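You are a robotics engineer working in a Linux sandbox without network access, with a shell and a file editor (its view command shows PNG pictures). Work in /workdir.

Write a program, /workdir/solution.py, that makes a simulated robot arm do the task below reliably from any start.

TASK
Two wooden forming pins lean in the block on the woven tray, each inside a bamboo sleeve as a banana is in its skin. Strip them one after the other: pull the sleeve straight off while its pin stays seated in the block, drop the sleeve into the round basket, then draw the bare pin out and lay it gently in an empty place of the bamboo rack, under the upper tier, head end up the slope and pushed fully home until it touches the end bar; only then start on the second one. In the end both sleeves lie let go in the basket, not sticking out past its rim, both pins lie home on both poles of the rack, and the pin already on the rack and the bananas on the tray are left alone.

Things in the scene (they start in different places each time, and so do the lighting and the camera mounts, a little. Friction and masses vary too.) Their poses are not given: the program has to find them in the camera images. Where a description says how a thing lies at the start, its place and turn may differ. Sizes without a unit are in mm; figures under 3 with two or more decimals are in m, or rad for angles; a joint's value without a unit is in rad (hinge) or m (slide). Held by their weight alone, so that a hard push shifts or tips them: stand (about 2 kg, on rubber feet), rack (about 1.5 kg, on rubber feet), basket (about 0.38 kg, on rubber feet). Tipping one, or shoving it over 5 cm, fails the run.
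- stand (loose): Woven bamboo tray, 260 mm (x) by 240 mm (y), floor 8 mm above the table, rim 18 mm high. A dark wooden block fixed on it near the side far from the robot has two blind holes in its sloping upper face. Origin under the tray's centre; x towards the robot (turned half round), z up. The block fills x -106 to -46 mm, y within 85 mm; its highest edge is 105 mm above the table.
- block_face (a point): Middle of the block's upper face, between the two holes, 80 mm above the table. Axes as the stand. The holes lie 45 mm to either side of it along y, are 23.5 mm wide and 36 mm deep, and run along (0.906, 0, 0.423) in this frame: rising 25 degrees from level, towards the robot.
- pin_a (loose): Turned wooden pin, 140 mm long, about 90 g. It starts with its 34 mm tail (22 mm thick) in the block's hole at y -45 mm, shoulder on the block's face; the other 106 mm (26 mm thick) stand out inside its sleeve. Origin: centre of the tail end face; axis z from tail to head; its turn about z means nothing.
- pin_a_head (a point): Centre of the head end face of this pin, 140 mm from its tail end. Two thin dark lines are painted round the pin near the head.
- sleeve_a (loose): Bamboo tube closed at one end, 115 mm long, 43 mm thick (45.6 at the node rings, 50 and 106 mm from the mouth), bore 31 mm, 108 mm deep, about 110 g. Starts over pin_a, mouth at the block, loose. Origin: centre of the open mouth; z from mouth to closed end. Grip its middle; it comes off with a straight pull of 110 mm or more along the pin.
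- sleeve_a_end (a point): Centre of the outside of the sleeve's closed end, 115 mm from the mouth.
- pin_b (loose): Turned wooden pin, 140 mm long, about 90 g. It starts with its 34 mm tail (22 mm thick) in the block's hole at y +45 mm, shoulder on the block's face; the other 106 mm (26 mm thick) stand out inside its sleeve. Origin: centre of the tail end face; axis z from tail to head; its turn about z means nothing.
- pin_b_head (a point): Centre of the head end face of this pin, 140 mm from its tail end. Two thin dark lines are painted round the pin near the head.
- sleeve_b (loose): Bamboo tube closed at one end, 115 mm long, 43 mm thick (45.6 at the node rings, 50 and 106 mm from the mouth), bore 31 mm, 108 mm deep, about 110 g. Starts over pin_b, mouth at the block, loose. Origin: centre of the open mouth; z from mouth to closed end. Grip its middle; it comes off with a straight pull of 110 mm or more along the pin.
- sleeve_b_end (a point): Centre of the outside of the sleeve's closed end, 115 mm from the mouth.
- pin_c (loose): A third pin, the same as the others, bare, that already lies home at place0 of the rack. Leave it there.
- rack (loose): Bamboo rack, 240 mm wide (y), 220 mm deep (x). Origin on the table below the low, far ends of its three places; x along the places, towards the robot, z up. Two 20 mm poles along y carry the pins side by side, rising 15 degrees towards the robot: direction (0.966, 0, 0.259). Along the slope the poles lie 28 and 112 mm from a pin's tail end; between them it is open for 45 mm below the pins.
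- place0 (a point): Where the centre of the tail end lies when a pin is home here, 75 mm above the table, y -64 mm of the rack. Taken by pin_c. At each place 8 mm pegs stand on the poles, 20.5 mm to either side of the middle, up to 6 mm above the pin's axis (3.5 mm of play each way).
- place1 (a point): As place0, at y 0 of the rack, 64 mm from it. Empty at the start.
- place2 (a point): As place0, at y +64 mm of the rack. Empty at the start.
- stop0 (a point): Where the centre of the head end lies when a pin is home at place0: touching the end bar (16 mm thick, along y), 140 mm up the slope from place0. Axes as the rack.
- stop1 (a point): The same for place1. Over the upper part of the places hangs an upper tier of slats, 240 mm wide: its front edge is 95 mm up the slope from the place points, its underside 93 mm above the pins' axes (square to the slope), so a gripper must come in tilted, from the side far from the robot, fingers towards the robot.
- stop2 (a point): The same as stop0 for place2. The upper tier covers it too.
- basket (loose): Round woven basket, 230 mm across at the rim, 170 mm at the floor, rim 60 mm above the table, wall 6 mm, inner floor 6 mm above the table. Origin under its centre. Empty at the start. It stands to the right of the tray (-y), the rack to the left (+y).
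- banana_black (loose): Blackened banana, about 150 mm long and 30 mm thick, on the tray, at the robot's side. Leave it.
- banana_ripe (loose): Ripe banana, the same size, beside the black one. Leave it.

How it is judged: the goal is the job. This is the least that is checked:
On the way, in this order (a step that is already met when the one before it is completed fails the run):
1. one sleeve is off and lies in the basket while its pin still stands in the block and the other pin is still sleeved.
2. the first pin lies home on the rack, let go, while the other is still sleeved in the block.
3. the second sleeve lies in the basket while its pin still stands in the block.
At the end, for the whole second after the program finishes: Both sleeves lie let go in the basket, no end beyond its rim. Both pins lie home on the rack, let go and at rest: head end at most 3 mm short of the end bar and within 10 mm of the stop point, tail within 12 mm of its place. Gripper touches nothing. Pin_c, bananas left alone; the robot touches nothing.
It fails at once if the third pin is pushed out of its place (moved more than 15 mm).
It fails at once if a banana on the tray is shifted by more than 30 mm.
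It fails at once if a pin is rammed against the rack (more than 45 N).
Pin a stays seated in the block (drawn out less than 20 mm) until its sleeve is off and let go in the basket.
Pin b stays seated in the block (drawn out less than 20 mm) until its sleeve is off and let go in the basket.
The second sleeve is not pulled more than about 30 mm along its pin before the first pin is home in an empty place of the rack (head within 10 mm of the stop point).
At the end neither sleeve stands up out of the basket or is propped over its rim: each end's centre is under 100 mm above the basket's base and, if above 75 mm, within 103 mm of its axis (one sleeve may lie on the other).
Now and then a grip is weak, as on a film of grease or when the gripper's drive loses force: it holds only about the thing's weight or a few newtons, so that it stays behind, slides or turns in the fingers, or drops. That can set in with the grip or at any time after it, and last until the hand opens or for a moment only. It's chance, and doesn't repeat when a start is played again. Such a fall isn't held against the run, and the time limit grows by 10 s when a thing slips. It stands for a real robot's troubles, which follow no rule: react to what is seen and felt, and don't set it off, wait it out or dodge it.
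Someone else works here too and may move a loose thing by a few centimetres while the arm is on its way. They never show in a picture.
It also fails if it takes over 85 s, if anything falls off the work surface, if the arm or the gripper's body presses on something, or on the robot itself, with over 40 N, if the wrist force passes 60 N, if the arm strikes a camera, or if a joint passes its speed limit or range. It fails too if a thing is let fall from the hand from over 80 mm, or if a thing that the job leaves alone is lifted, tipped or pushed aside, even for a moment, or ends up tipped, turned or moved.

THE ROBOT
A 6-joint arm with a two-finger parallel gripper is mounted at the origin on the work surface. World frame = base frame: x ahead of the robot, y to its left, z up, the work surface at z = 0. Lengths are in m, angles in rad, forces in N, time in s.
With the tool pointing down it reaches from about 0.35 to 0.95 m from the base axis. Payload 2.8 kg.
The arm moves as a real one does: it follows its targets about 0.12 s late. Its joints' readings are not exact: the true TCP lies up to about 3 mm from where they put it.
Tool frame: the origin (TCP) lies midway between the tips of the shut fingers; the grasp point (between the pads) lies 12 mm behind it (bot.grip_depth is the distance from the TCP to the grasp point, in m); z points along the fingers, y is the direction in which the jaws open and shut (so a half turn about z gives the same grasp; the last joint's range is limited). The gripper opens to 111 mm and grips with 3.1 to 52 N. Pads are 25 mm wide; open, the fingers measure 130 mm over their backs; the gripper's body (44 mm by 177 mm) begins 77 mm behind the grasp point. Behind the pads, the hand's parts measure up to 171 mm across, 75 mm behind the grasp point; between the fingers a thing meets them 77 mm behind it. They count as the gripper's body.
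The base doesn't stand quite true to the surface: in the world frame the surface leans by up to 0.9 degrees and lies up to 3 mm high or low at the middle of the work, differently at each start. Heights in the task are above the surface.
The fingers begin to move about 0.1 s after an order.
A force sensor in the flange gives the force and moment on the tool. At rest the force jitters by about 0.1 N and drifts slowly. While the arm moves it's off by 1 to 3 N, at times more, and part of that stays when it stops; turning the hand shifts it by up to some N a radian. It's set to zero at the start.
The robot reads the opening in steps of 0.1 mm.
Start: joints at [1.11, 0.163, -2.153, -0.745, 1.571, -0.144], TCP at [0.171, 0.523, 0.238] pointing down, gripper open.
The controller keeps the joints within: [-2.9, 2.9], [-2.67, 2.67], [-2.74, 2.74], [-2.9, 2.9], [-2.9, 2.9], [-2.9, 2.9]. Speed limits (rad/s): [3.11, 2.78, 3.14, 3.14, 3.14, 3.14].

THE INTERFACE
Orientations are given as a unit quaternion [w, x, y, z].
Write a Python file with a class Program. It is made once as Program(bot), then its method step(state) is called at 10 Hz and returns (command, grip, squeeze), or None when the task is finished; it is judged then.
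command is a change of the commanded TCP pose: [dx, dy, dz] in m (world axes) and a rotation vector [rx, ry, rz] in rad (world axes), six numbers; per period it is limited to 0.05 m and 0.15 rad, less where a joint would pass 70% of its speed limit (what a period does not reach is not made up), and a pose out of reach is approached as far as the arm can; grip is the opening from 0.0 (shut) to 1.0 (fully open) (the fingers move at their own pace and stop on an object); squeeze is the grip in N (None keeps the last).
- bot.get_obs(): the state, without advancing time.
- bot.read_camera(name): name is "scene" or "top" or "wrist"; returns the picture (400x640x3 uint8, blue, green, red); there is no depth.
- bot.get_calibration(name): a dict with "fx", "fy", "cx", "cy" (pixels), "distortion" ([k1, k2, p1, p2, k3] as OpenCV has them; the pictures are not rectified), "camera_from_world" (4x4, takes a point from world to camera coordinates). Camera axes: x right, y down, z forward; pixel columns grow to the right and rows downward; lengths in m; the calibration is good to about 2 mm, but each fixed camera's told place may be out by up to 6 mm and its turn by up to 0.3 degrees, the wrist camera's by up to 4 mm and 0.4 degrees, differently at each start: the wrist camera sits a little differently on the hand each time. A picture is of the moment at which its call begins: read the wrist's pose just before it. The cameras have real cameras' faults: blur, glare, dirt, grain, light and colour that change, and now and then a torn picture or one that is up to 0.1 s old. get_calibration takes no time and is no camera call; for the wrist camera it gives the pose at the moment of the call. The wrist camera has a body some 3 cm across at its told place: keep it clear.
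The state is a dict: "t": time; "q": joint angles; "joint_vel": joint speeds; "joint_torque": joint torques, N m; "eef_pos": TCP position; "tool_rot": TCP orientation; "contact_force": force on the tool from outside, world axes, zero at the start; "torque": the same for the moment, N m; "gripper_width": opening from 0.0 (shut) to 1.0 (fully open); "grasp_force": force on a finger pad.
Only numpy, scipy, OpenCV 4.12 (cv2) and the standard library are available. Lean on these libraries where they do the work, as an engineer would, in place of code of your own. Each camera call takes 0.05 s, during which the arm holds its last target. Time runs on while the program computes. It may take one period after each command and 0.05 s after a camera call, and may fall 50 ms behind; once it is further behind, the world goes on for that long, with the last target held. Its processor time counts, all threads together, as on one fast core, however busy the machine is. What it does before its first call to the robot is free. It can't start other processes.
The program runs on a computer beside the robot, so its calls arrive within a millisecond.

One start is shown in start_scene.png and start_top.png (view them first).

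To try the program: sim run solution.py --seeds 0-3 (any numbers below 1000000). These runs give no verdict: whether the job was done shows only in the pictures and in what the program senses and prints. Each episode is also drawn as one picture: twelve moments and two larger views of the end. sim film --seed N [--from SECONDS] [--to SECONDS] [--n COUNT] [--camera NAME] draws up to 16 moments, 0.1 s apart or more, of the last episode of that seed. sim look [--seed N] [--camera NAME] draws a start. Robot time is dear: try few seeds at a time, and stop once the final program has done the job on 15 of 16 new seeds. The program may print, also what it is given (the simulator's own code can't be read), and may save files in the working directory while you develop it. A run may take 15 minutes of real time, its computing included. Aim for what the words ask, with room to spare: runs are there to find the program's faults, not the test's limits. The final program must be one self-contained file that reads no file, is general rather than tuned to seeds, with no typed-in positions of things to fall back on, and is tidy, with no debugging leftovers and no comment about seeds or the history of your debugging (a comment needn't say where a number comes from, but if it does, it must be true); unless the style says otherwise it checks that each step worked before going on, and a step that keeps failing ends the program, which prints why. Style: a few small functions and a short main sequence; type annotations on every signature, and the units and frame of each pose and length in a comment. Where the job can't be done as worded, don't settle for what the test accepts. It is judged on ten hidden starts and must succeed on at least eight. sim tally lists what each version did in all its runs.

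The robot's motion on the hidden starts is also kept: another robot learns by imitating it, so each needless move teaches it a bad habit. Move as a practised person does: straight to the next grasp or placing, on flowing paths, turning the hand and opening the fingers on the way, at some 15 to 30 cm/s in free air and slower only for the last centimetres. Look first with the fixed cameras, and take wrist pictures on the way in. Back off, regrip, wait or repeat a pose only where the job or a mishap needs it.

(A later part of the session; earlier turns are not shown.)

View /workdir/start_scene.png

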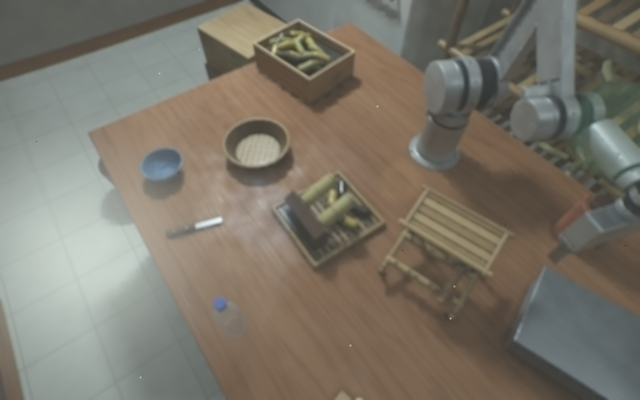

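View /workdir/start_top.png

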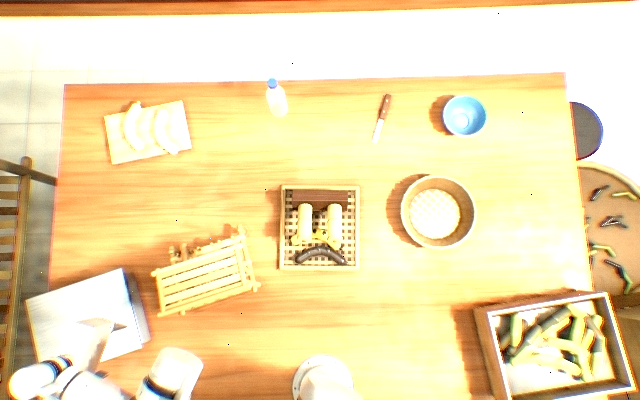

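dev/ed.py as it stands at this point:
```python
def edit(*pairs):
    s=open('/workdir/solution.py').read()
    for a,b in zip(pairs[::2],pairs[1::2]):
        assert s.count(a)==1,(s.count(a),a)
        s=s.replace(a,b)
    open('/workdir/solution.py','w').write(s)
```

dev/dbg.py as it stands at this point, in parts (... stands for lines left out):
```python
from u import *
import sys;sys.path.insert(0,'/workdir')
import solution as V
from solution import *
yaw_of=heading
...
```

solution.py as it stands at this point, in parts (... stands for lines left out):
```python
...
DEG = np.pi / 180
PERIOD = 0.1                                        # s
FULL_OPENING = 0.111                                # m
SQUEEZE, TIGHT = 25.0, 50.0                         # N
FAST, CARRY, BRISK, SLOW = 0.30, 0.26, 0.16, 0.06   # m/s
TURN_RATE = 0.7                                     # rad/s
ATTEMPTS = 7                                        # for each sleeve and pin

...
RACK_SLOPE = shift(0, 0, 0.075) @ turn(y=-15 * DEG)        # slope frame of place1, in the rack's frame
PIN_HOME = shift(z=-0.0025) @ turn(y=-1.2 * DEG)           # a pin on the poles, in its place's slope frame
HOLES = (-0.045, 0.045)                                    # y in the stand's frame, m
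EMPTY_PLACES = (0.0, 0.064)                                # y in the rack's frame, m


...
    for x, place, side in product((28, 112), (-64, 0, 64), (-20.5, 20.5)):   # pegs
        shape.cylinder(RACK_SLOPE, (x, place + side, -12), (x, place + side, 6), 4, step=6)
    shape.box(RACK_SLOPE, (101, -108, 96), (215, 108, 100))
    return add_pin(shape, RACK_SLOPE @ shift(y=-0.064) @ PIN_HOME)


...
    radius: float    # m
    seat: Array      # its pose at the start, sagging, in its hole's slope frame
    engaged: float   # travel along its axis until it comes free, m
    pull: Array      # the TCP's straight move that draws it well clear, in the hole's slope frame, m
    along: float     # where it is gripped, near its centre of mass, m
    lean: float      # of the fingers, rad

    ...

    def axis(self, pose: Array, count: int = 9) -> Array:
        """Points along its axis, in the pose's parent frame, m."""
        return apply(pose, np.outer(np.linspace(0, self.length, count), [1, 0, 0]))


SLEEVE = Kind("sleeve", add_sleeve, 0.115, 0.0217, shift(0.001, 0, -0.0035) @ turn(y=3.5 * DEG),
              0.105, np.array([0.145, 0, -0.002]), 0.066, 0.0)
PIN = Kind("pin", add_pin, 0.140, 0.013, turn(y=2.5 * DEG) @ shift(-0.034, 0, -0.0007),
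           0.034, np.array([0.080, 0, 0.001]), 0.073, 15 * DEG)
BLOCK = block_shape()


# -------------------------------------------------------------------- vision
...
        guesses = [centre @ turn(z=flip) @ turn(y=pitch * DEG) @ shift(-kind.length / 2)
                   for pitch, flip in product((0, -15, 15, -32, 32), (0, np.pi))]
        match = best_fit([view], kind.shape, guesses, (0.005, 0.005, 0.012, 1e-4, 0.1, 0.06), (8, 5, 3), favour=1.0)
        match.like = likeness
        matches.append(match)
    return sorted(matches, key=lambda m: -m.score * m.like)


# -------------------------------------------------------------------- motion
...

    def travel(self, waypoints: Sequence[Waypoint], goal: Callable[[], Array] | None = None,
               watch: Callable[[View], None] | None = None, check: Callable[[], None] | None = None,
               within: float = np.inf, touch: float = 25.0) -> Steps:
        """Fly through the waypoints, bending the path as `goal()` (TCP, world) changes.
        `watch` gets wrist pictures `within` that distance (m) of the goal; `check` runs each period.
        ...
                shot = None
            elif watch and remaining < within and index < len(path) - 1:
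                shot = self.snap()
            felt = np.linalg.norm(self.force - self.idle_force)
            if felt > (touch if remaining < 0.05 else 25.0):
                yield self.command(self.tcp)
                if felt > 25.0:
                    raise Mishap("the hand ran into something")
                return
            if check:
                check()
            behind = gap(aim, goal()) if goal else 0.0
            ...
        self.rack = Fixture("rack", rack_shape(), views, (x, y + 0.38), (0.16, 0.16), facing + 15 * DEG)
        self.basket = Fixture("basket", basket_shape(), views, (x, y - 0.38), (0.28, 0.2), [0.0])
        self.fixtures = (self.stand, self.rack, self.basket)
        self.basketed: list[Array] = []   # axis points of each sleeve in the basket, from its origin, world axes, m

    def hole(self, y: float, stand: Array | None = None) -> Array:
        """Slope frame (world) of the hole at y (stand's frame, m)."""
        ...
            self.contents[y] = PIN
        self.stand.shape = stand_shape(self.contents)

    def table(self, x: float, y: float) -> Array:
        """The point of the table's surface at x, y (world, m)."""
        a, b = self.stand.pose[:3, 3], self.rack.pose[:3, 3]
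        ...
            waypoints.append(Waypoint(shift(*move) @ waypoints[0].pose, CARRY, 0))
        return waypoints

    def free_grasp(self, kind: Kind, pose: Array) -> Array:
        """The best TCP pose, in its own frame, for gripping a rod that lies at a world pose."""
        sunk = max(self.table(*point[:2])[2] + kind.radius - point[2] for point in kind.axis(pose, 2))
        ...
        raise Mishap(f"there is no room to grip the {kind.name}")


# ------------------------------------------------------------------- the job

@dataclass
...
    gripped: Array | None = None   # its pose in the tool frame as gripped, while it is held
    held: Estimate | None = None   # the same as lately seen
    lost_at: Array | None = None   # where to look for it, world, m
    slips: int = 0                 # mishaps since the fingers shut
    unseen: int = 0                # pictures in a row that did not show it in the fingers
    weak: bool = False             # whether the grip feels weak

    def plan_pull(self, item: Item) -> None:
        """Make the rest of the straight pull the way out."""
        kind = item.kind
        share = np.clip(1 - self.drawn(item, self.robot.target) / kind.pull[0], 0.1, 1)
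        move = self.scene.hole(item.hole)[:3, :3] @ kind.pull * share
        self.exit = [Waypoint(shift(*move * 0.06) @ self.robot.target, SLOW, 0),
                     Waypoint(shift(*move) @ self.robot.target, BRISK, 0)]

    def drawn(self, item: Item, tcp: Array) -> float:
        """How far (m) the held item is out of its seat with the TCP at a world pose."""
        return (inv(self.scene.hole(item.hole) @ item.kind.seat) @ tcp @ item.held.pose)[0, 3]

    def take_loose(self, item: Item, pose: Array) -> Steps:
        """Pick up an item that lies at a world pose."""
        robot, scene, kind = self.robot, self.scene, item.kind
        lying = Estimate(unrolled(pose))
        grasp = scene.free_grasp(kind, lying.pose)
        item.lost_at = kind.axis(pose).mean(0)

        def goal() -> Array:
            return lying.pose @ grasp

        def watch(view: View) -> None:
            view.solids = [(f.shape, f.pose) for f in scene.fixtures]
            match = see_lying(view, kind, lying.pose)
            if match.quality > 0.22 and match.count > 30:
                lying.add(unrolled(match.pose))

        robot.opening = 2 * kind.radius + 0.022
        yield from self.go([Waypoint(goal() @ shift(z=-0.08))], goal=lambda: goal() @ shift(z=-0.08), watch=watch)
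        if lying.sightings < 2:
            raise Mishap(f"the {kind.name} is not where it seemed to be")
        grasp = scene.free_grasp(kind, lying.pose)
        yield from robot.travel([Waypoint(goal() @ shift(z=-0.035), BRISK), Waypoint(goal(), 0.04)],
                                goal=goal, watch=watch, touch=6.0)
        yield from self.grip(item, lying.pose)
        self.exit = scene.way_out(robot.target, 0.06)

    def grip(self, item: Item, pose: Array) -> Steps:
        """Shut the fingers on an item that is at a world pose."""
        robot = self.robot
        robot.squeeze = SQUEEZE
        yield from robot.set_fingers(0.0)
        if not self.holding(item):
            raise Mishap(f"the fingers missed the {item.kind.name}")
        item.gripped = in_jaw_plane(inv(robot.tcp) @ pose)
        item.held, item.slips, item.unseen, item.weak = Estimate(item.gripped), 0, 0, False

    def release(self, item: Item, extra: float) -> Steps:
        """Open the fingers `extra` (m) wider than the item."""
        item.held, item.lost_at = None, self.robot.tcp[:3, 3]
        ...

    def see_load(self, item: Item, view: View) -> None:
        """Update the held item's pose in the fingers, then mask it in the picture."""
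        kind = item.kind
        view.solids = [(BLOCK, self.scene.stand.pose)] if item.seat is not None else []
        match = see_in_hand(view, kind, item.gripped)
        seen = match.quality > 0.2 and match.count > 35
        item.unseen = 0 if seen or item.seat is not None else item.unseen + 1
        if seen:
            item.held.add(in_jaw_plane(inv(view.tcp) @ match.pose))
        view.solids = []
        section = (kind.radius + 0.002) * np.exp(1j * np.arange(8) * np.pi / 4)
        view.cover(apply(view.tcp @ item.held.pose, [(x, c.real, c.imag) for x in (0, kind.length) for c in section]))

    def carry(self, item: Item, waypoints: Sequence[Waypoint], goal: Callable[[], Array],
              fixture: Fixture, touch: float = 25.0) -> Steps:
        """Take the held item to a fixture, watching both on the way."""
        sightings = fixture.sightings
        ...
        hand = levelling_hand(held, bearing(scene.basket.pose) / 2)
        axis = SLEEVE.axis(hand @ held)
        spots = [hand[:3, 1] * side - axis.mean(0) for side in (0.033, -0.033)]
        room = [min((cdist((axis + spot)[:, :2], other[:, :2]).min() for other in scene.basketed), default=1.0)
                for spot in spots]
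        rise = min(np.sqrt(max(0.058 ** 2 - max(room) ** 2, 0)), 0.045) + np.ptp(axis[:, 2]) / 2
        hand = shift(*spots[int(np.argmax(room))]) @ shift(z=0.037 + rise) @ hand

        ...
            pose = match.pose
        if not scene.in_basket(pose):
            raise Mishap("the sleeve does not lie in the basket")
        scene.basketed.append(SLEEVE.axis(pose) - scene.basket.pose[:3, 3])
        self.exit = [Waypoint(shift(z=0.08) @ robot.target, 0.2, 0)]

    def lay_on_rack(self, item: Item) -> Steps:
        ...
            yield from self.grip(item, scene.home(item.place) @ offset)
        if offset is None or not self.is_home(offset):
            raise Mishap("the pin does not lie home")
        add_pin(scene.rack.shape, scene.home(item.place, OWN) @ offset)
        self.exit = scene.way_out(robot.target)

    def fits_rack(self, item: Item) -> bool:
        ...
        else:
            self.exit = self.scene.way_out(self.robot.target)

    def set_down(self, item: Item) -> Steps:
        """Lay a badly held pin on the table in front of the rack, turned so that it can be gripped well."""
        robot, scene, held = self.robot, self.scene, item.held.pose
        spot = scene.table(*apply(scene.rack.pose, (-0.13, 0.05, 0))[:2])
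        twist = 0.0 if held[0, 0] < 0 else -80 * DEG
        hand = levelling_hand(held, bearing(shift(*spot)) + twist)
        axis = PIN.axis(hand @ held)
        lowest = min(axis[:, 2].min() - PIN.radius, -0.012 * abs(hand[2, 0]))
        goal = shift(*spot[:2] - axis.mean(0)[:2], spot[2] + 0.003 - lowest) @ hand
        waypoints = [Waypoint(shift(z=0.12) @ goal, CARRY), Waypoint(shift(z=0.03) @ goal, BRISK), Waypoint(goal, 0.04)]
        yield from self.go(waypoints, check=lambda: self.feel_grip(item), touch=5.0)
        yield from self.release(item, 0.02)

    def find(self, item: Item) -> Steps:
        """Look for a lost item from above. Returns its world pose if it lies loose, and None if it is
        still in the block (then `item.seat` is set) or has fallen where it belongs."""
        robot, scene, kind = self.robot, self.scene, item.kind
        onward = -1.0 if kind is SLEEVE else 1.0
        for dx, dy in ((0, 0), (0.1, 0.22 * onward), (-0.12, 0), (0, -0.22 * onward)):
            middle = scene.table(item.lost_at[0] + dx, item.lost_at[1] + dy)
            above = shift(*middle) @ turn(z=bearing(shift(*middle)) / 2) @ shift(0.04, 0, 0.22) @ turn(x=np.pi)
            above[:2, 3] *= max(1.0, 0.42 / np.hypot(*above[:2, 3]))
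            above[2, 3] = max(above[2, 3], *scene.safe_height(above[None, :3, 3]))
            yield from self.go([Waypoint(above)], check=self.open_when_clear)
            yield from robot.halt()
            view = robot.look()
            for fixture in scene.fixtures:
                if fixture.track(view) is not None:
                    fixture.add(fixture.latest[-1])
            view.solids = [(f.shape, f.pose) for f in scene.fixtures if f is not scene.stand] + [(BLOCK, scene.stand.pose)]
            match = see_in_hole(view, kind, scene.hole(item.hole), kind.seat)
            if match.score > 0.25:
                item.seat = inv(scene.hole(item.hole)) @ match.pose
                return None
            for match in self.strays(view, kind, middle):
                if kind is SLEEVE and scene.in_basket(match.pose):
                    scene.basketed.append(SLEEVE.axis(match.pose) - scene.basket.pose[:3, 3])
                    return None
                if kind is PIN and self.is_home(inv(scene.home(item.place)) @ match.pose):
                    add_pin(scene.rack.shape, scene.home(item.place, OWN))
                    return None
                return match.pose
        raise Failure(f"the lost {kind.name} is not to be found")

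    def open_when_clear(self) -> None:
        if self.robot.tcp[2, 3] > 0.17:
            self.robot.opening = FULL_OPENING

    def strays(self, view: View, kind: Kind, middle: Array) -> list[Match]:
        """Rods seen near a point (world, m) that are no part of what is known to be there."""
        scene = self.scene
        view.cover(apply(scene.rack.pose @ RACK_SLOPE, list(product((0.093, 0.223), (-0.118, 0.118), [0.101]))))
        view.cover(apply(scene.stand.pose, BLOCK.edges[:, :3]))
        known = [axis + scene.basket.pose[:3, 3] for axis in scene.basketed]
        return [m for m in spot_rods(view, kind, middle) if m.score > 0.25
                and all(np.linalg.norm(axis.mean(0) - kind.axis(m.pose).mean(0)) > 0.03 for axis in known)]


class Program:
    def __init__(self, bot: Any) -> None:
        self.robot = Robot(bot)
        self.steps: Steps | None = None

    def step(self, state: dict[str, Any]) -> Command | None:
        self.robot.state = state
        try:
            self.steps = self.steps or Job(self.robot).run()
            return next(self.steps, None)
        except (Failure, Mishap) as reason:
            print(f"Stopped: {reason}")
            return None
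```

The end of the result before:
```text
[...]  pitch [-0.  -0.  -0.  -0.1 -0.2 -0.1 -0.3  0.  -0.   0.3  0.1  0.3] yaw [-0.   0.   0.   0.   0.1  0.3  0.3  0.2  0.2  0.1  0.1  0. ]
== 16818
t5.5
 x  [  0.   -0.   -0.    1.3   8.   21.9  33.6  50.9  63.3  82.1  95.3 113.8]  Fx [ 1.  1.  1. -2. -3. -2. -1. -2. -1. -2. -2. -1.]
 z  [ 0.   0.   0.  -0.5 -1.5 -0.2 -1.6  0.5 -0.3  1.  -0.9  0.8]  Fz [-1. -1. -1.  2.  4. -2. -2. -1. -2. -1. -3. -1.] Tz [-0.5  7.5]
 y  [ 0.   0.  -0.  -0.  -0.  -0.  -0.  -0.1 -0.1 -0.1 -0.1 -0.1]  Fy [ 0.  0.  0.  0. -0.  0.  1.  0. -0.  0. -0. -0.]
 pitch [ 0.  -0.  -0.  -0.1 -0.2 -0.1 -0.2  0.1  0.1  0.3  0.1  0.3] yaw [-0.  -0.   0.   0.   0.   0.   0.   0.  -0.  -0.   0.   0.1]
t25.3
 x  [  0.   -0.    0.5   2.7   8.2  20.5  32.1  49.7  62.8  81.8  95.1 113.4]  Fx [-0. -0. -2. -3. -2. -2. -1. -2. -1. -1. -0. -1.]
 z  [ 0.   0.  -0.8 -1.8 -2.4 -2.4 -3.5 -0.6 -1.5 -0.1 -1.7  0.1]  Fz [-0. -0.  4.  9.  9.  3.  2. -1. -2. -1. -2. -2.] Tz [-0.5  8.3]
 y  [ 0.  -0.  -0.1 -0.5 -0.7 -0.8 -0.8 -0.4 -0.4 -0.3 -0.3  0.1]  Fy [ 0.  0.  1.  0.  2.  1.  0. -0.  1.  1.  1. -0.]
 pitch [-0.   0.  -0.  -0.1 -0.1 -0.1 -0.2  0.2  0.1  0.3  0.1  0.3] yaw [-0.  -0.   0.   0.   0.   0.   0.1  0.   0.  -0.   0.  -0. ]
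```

View /workdir/pics/m_top.png

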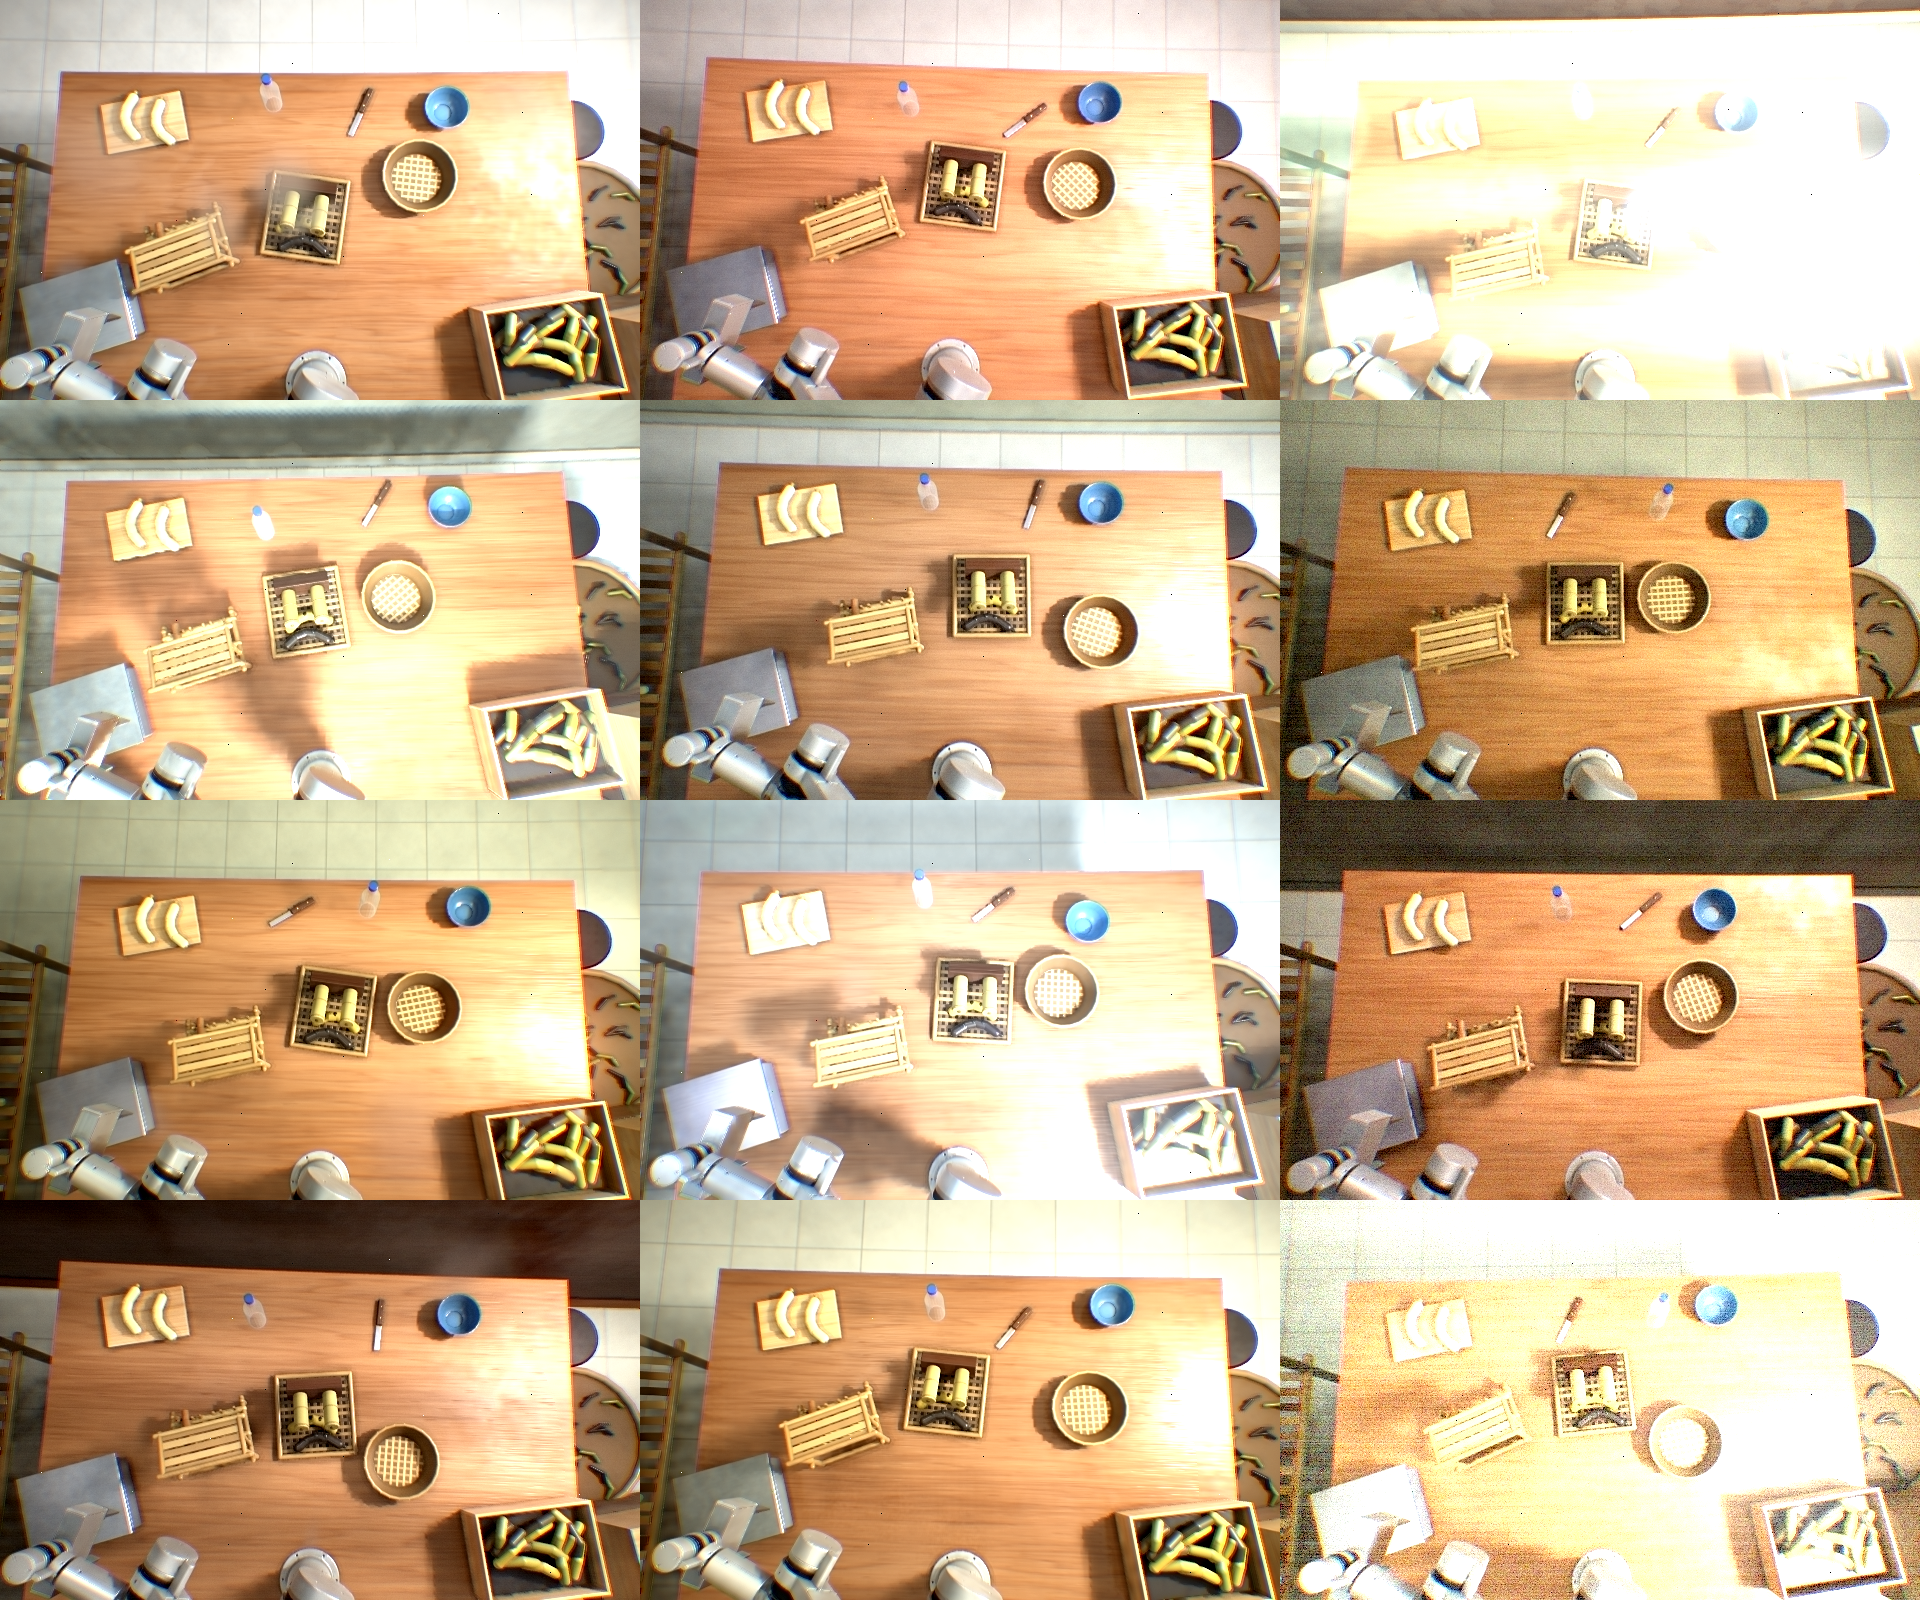

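```bash
cd /workdir/dev && cat > e20.py <<'E'
from ed import edit
edit(
# pull with lift
'''    pull: Array      # the TCP's straight move that draws it well clear, in the hole's slope frame, m
''','''    lift: float      # takes up its sag, so that it does not jam when the pull begins, m
    pull: Array      # the TCP's move that draws it well clear, in the hole's slope frame, m
''',
"0.105, np.array([0.145, 0, -0.002]), 0.066, 0.0)","0.105, 0.0025, np.array([0.145, 0, -0.001]), 0.066, 0.0)",
"0.034, np.array([0.080, 0, 0.001]), 0.073, 15 * DEG)","0.034, 0.004, np.array([0.080, 0, 0.004]), 0.073, 15 * DEG)",
'''        kind = item.kind
        share = np.clip(1 - self.drawn(item, self.robot.target) / kind.pull[0], 0.1, 1)
        move = self.scene.hole(item.hole)[:3, :3] @ kind.pull * share
        self.exit = [Waypoint(shift(*move * 0.06) @ self.robot.target, SLOW, 0),
                     Waypoint(shift(*move) @ self.robot.target, BRISK, 0)]
''','''        kind, tcp, axes = item.kind, self.robot.target, self.scene.hole(item.hole)[:3, :3]
        share = np.clip(1 - self.drawn(item, tcp) / kind.pull[0], 0.1, 1)
        self.exit = [Waypoint(shift(*axes @ (0.003, 0, kind.lift * (share > 0.9))) @ tcp, CREEP, 0),
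                     Waypoint(shift(*axes @ kind.pull * share) @ tcp, BRISK, 0)]
''',
'''FAST, CARRY, BRISK, SLOW = 0.30, 0.26, 0.16, 0.06   # m/s
''','''FAST, CARRY, BRISK = 0.30, 0.26, 0.16               # m/s
SLOW, CREEP = 0.06, 0.025                           # m/s
''',
# spot_rods
'''        match.like = likeness
        matches.append(match)
    return sorted(matches, key=lambda m: -m.score * m.like)
''','''        matches.append(Match(match.pose, likeness * match.quality, match.count))
    return sorted(matches, key=lambda m: -m.score)
''',
# touch
'''            felt = np.linalg.norm(self.force - self.idle_force)
            if felt > (touch if remaining < 0.05 else 25.0):
                yield self.command(self.tcp)
                if felt > 25.0:
                    raise Mishap("the hand ran into something")
                return
''','''            felt = self.force - self.idle_force
            if np.linalg.norm(felt) > (touch if remaining < 0.05 else BUMP):
                yield self.command(shift(*0.003 * unit(felt)) @ self.tcp)
                if np.linalg.norm(felt) > BUMP:
                    raise Mishap("the hand ran into something")
                return
''',
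"within: float = np.inf, touch: float = 25.0) -> Steps:","within: float = np.inf, touch: float = BUMP) -> Steps:",
"fixture: Fixture, touch: float = 25.0) -> Steps:","fixture: Fixture, touch: float = BUMP) -> Steps:",
'''SQUEEZE, TIGHT = 25.0, 50.0                         # N
''','''SQUEEZE, TIGHT = 25.0, 50.0                         # N
BUMP = 22.0                                         # force that stops any move, N
''',
)
s=open('/workdir/solution.py').read()
a=s.index('    def free_grasp(');b=s.index('# ------------------------------------------------------------------- the job')
s=s[:a]+'''    def resting(self, kind: Kind, pose: Array) -> Array:
        """A free rod's world pose as seen, raised if that would put it into the table or the tray."""
        ends = kind.axis(pose, 2)
        on_tray = np.all(np.abs(apply(inv(self.stand.pose), ends)[:, :2]) < 0.115, axis=1)
        floor = [self.table(x, y)[2] for x, y, _ in ends] + 0.008 * on_tray
        return shift(z=max(0.0, *floor + kind.radius - ends[:, 2])) @ unrolled(pose)

    def roomiest(self, options: Sequence[tuple[float, Array]], opening: float) -> Array:
        """Of pairs of a cost and a TCP pose (world), the cheapest pose that leaves room round the arm."""
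        best, least = options[0][1], np.inf
        for cost, tcp in sorted(options, key=lambda option: option[0]):
            if cost < least:
                room = min(self.clearance(tcp @ shift(z=-back), opening) for back in (0, 0.08))
                least, best = min((least, best), (cost + 500 * max(0.008 - room, 0), tcp), key=lambda pair: pair[0])
        return best

    def free_grasp(self, kind: Kind, pose: Array) -> Array:
        """The best TCP pose, in its own frame, for gripping a rod that lies at a world pose."""
        tips = list(product((-0.012, 0.012), (-kind.radius - 0.015, kind.radius + 0.015), [0]))
        options = []
        for flip, slide, lean, roll in product((0, np.pi), (0, -0.015, 0.015, -0.035, 0.035, -0.05, 0.05),
                                               (0, -15, 15, 30, -35), (0, -18, 18, -35, 35)):
            grasp = turn(x=roll * DEG) @ grasp_at(kind.along + slide, kind.lean + lean * DEG, 0.016) @ turn(z=flip)
            back = max(0.002 - kind.radius - apply(grasp, tips)[:, 2].min(), 0) / -grasp[2, 2]
            tcp = pose @ grasp @ shift(z=-back)
            twist = abs(wrap(heading(tcp) - bearing(tcp)))
            if back < 0.0135 and twist < 140 * DEG and tcp[2, 2] < -0.6 and kind.along + slide < kind.length - 0.012:
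                awkward = 2.0 * bool(flip) if kind is PIN else twist / 3
                options.append((30 * abs(slide) + (abs(lean) + abs(roll)) / 40 + awkward, tcp))
        if not options:
            raise Failure(f"the {kind.name} stands too steeply to be gripped")
        return inv(pose) @ self.roomiest(options, 2 * kind.radius + 0.016)


'''+s[b:]
a=s.index('    def take_loose(');b=s.index('    def grip(')
s=s[:a]+'''    def take_loose(self, item: Item, pose: Array) -> Steps:
        """Pick up an item that seems to lie at a world pose, if the pictures on the way bear that out."""
        robot, scene, kind = self.robot, self.scene, item.kind
        lying = Estimate(scene.resting(kind, pose))
        grasp = scene.free_grasp(kind, lying.pose)
        qualities = deque([0.0], maxlen=3)

        def goal() -> Array:
            return lying.pose @ grasp

        def above() -> Array:
            return goal() @ shift(z=-0.08)

        def watch(view: View) -> None:
            view.solids = [(f.shape, f.pose) for f in scene.fixtures]
            match = see_lying(view, kind, lying.pose)
            qualities.append(match.quality)
            if match.quality > 0.22 and match.count > 30:
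                lying.add(scene.resting(kind, match.pose))

        robot.opening = 2 * kind.radius + 0.03
        yield from self.go([Waypoint(above())], goal=above, watch=watch)
        watch(robot.look())
        if np.median(qualities) < 0.27:
            item.ruled_out.append(kind.axis(pose).mean(0))
            raise Mishap(f"the {kind.name} is not where it seemed to be")
        grasp, item.lost_at = scene.free_grasp(kind, lying.pose), kind.axis(lying.pose).mean(0)
        if scene.clearance(goal(), 2 * kind.radius + 0.012) < -0.003:
            raise Failure(f"there is no room to grip the {kind.name} where it has fallen")
        robot.opening = 2 * kind.radius + 0.018
        waypoints = [Waypoint(goal() @ shift(z=-0.04), BRISK), Waypoint(goal() @ shift(z=-0.02), SLOW),
                     Waypoint(goal(), CREEP)]
        yield from robot.travel(waypoints, goal=goal, watch=watch, touch=5.0)
        yield from self.grip(item, lying.pose)
        self.exit = scene.way_out(robot.target, 0.06)

'''+s[b:]
a=s.index('    def set_down(');b=s.index('class Program:')
s=s[:a]+'''    def set_down(self, item: Item) -> Steps:
        """Lay a badly held pin on the table in front of the rack, turned so that it can be gripped well."""
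        scene, held, options = self.scene, item.held.pose, []
        twists = (0,) if held[0, 0] < 0 else (-85, 85)
        for x, y, twist in product((-0.12, -0.16, -0.19), (0.05, 0.12, 0.19), twists):   # rack's frame, m; degrees
            spot = scene.table(*apply(scene.rack.pose, (x, y, 0))[:2])
            hand = levelling_hand(held, bearing(shift(*spot)) + twist * DEG)
            axis = PIN.axis(hand @ held)
            lowest = min(axis[:, 2].min() - PIN.radius, -0.012 * abs(hand[2, 0]))
            options.append((np.hypot(x, y), shift(*spot[:2] - axis.mean(0)[:2], spot[2] + 0.003 - lowest) @ hand))
        goal = scene.roomiest(options, 0.06)
        if scene.clearance(goal, 0.05) < 0:
            raise Failure("there is no room to set the pin down for a new grip")
        waypoints = [Waypoint(shift(z=0.12) @ goal, CARRY), Waypoint(shift(z=0.03) @ goal, BRISK),
                     Waypoint(shift(z=0.01) @ goal, SLOW), Waypoint(goal, CREEP)]
        yield from self.go(waypoints, check=lambda: self.feel_grip(item), touch=5.0)
        yield from self.release(item, 0.02)

    def look_down(self, point: Array) -> Steps:
        """Go above a point on the table (world, m) and return a picture, the fixtures' poses brought up to date."""
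        robot, scene = self.robot, self.scene
        above = shift(*point) @ turn(z=bearing(shift(*point)) / 2) @ shift(0.04, 0, 0.22) @ turn(x=np.pi)
        above[:2, 3] *= np.clip(np.hypot(*above[:2, 3]), 0.42, 0.8) / np.hypot(*above[:2, 3])
        above[2, 3] = max(above[2, 3], *scene.safe_height(above[None, :3, 3]))

        def open_when_clear() -> None:
            if robot.tcp[2, 3] > 0.17:
                robot.opening = FULL_OPENING

        yield from self.go([Waypoint(above)], check=open_when_clear)
        yield from robot.halt()
        view = robot.look()
        for fixture in scene.fixtures:
            if fixture.track(view) is not None:
                fixture.add(fixture.latest[-1])
        view.solids = [(scene.rack.shape, scene.rack.pose), (scene.basket.shape, scene.basket.pose),
                       (BLOCK, scene.stand.pose)]
        return view

    def find(self, item: Item) -> Steps:
        """Look for a lost item from above. Returns its world pose if it lies loose, and None if it is
        still in the block (then `item.seat` is set) or has fallen where it belongs."""
        scene, kind = self.scene, item.kind
        onward = -1.0 if kind is SLEEVE else 1.0
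        for dx, dy in ((0, 0), (0.05, 0.1 * onward), (0.08, 0.28 * onward), (-0.14, 0), (0, -0.2 * onward)):
            middle = scene.table(item.lost_at[0] + dx, item.lost_at[1] + dy)
            view = yield from self.look_down(middle)
            match = see_in_hole(view, kind, scene.hole(item.hole), kind.seat)
            if match.score > 0.25:
                item.seat = inv(scene.hole(item.hole)) @ match.pose
                return None
            scene.mask_known(view)
            for match in spot_rods(view, kind, middle):
                centre = kind.axis(match.pose).mean(0)
                if match.score < 0.17 or np.hypot(*centre[:2]) > 0.85:
                    continue
                if any(np.linalg.norm(centre - other) < 0.04 for other in item.ruled_out):
                    continue
                if kind is SLEEVE and scene.in_basket(match.pose):
                    scene.note_basketed(match.pose)
                    return None
                if kind is PIN and self.is_home(inv(scene.home(item.place)) @ match.pose):
                    scene.note_laid(item.place)
                    return None
                return match.pose
        raise Failure(f"the lost {kind.name} is not to be found")


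'''+s[b:]
open('/workdir/solution.py','w').write(s)
edit(
'''    slips: int = 0 ''','''    ruled_out: list[Array] = field(default_factory=list)   # where it only seemed to lie, world, m
    slips: int = 0 ''',
'''        self.basketed: list[Array] = []   # axis points of each sleeve in the basket, from its origin, world axes, m
''','''        self.basketed: list[Array] = []   # poses of the sleeves in the basket, from its origin, world axes
        self.filled = [FULL_PLACE]        # y of the places that hold a pin, rack's frame, m
''',
'''    def table(self, x''','''    def note_basketed(self, pose: Array) -> None:
        """A sleeve lies in the basket at this world pose."""
        self.basketed.append(shift(*-self.basket.pose[:3, 3]) @ pose)

    def note_laid(self, y: float) -> None:
        """A pin lies home in the place at y (rack's frame, m)."""
        self.filled.append(y)
        add_pin(self.rack.shape, self.home(y, OWN))

    def mask_known(self, view: View) -> None:
        """Leave the tier, the block and the rods whose places are known out of a picture."""
        view.cover(apply(self.rack.pose @ RACK_SLOPE, list(product((0.093, 0.223), (-0.118, 0.118), [0.101]))))
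        view.cover(apply(self.stand.pose, BLOCK.edges[:, :3]))
        for kind, pose in [*((PIN, self.home(y)) for y in self.filled),
                           *((kind, self.hole(y) @ kind.seat) for y, kind in self.contents.items()),
                           *((SLEEVE, shift(*self.basket.pose[:3, 3]) @ pose) for pose in self.basketed)]:
            view.cover(kind.hull(pose))

    def table(self, x''',
'''[1, 0, 0]))


SLEEVE =''','''[1, 0, 0]))

    def hull(self, pose: Array) -> Array:
        """Corners of a prism that just encloses it, in the pose's parent frame, m."""
        section = (self.radius + 0.002) * np.exp(1j * np.arange(8) * np.pi / 4)
        return apply(pose, [(x, corner.real, corner.imag) for x in (0, self.length) for corner in section])


SLEEVE =''',
'''        section = (kind.radius + 0.002) * np.exp(1j * np.arange(8) * np.pi / 4)
        view.cover(apply(view.tcp @ item.held.pose, [(x, c.real, c.imag) for x in (0, kind.length) for c in section]))
''','''        view.cover(kind.hull(view.tcp @ item.held.pose))
''',
'''EMPTY_PLACES = (0.0, 0.064)                                # y in the rack's frame, m''',
'''FULL_PLACE, EMPTY_PLACES = -0.064, (0.0, 0.064)            # y in the rack's frame, m''',
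"RACK_SLOPE @ shift(y=-0.064) @ PIN_HOME","RACK_SLOPE @ shift(y=FULL_PLACE) @ PIN_HOME",
'''        room = [min((cdist((axis + spot)[:, :2], other[:, :2]).min() for other in scene.basketed), default=1.0)
                for spot in spots]
''','''        others = [SLEEVE.axis(pose)[:, :2] for pose in scene.basketed]
        room = [min((cdist((axis + spot)[:, :2], other).min() for other in others), default=1.0) for spot in spots]
''',
"        scene.basketed.append(SLEEVE.axis(pose) - scene.basket.pose[:3, 3])\n","        scene.note_basketed(pose)\n",
"        add_pin(scene.rack.shape, scene.home(item.place, OWN) @ offset)\n","        scene.note_laid(item.place)\n",
)
E
python3 e20.py && cd .. && python3 -c "import solution" && (cat solution.py dev/wrap.py; echo "RANGES=[(1.3,3.4),(0.7,3.8)];ITEMS=[1,3];NDROP=1"; cat dev/inj.py) > dev/runi.py && sim run dev/runi.py --seeds 12-15
```

```text
seed 12: ran (51.44 s, 1.34 s of it while the program computed)
  peaks (forces smoothed over 0.04 s; joint_speed as a share of its limit): {'wrist_N': 8.66, 'joint_speed': 0.36}
  printed:
    log 18183_7648
    INJECT drop pin at 37.3 (+2.3)
    37.8 s: the pin slipped out of the fingers
    t 50.1 weak [37.5, 37.6] laid [[-0.0, -0.2, -0.1], [0.2, -0.9, -0.3]]
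seed 13: ran (56.57 s, 1.22 s of it while the program computed)
  peaks (forces smoothed over 0.04 s; joint_speed as a share of its limit): {'wrist_N': 26.67, 'joint_speed': 0.39}; upsets: ['basket was moved 32 mm at 7.9 s']
  printed:
    log 18184_7647
    INJECT drop pin at 37.8 (+3.6)
    38.4 s: the hand ran into something
    38.9 s: the grip on the pin faltered
    42.6 s: the pin needs a new grip
    t 55.3 weak [38.1, 38.2] laid [[0.0, 0.8, -0.5], [-0.3, -1.2, -0.7]]
seed 14: ran (44.43 s, 0.28 s of it while the program computed)
  peaks (forces smoothed over 0.04 s; joint_speed as a share of its limit): {'wrist_N': 25.18, 'joint_speed': 0.41}
  printed:
    log 18183_7650
    INJECT drop pin at 37.7 (+3.5)
    t 43.1 weak [37.9, 38.1] laid [[-0.0, 0.1, -0.1], [-9.7, -0.4, 0.6], [0.2, -1.2, -0.1]]
seed 15: ran (50.29 s, 1.54 s of it while the program computed)
  peaks (forces smoothed over 0.04 s; joint_speed as a share of its limit): {'wrist_N': 11.03, 'joint_speed': 0.52}
  printed:
    log 18183_7651
    INJECT drop pin at 35.4 (+1.8)
    35.9 s: the pin slipped out of the fingers
    t 49.0 weak [35.7, 35.8] laid [[-0.3, -0.5, 0.1], [0.1, -1.5, -0.1]]
seed 12 drawn, picture: /workdir/pics/film_30_12.png
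seed 13 drawn, picture: /workdir/pics/film_30_13.png
seed 14 drawn, picture: /workdir/pics/film_30_14.png
seed 15 drawn, picture: /workdir/pics/film_30_15.png
4 run
```

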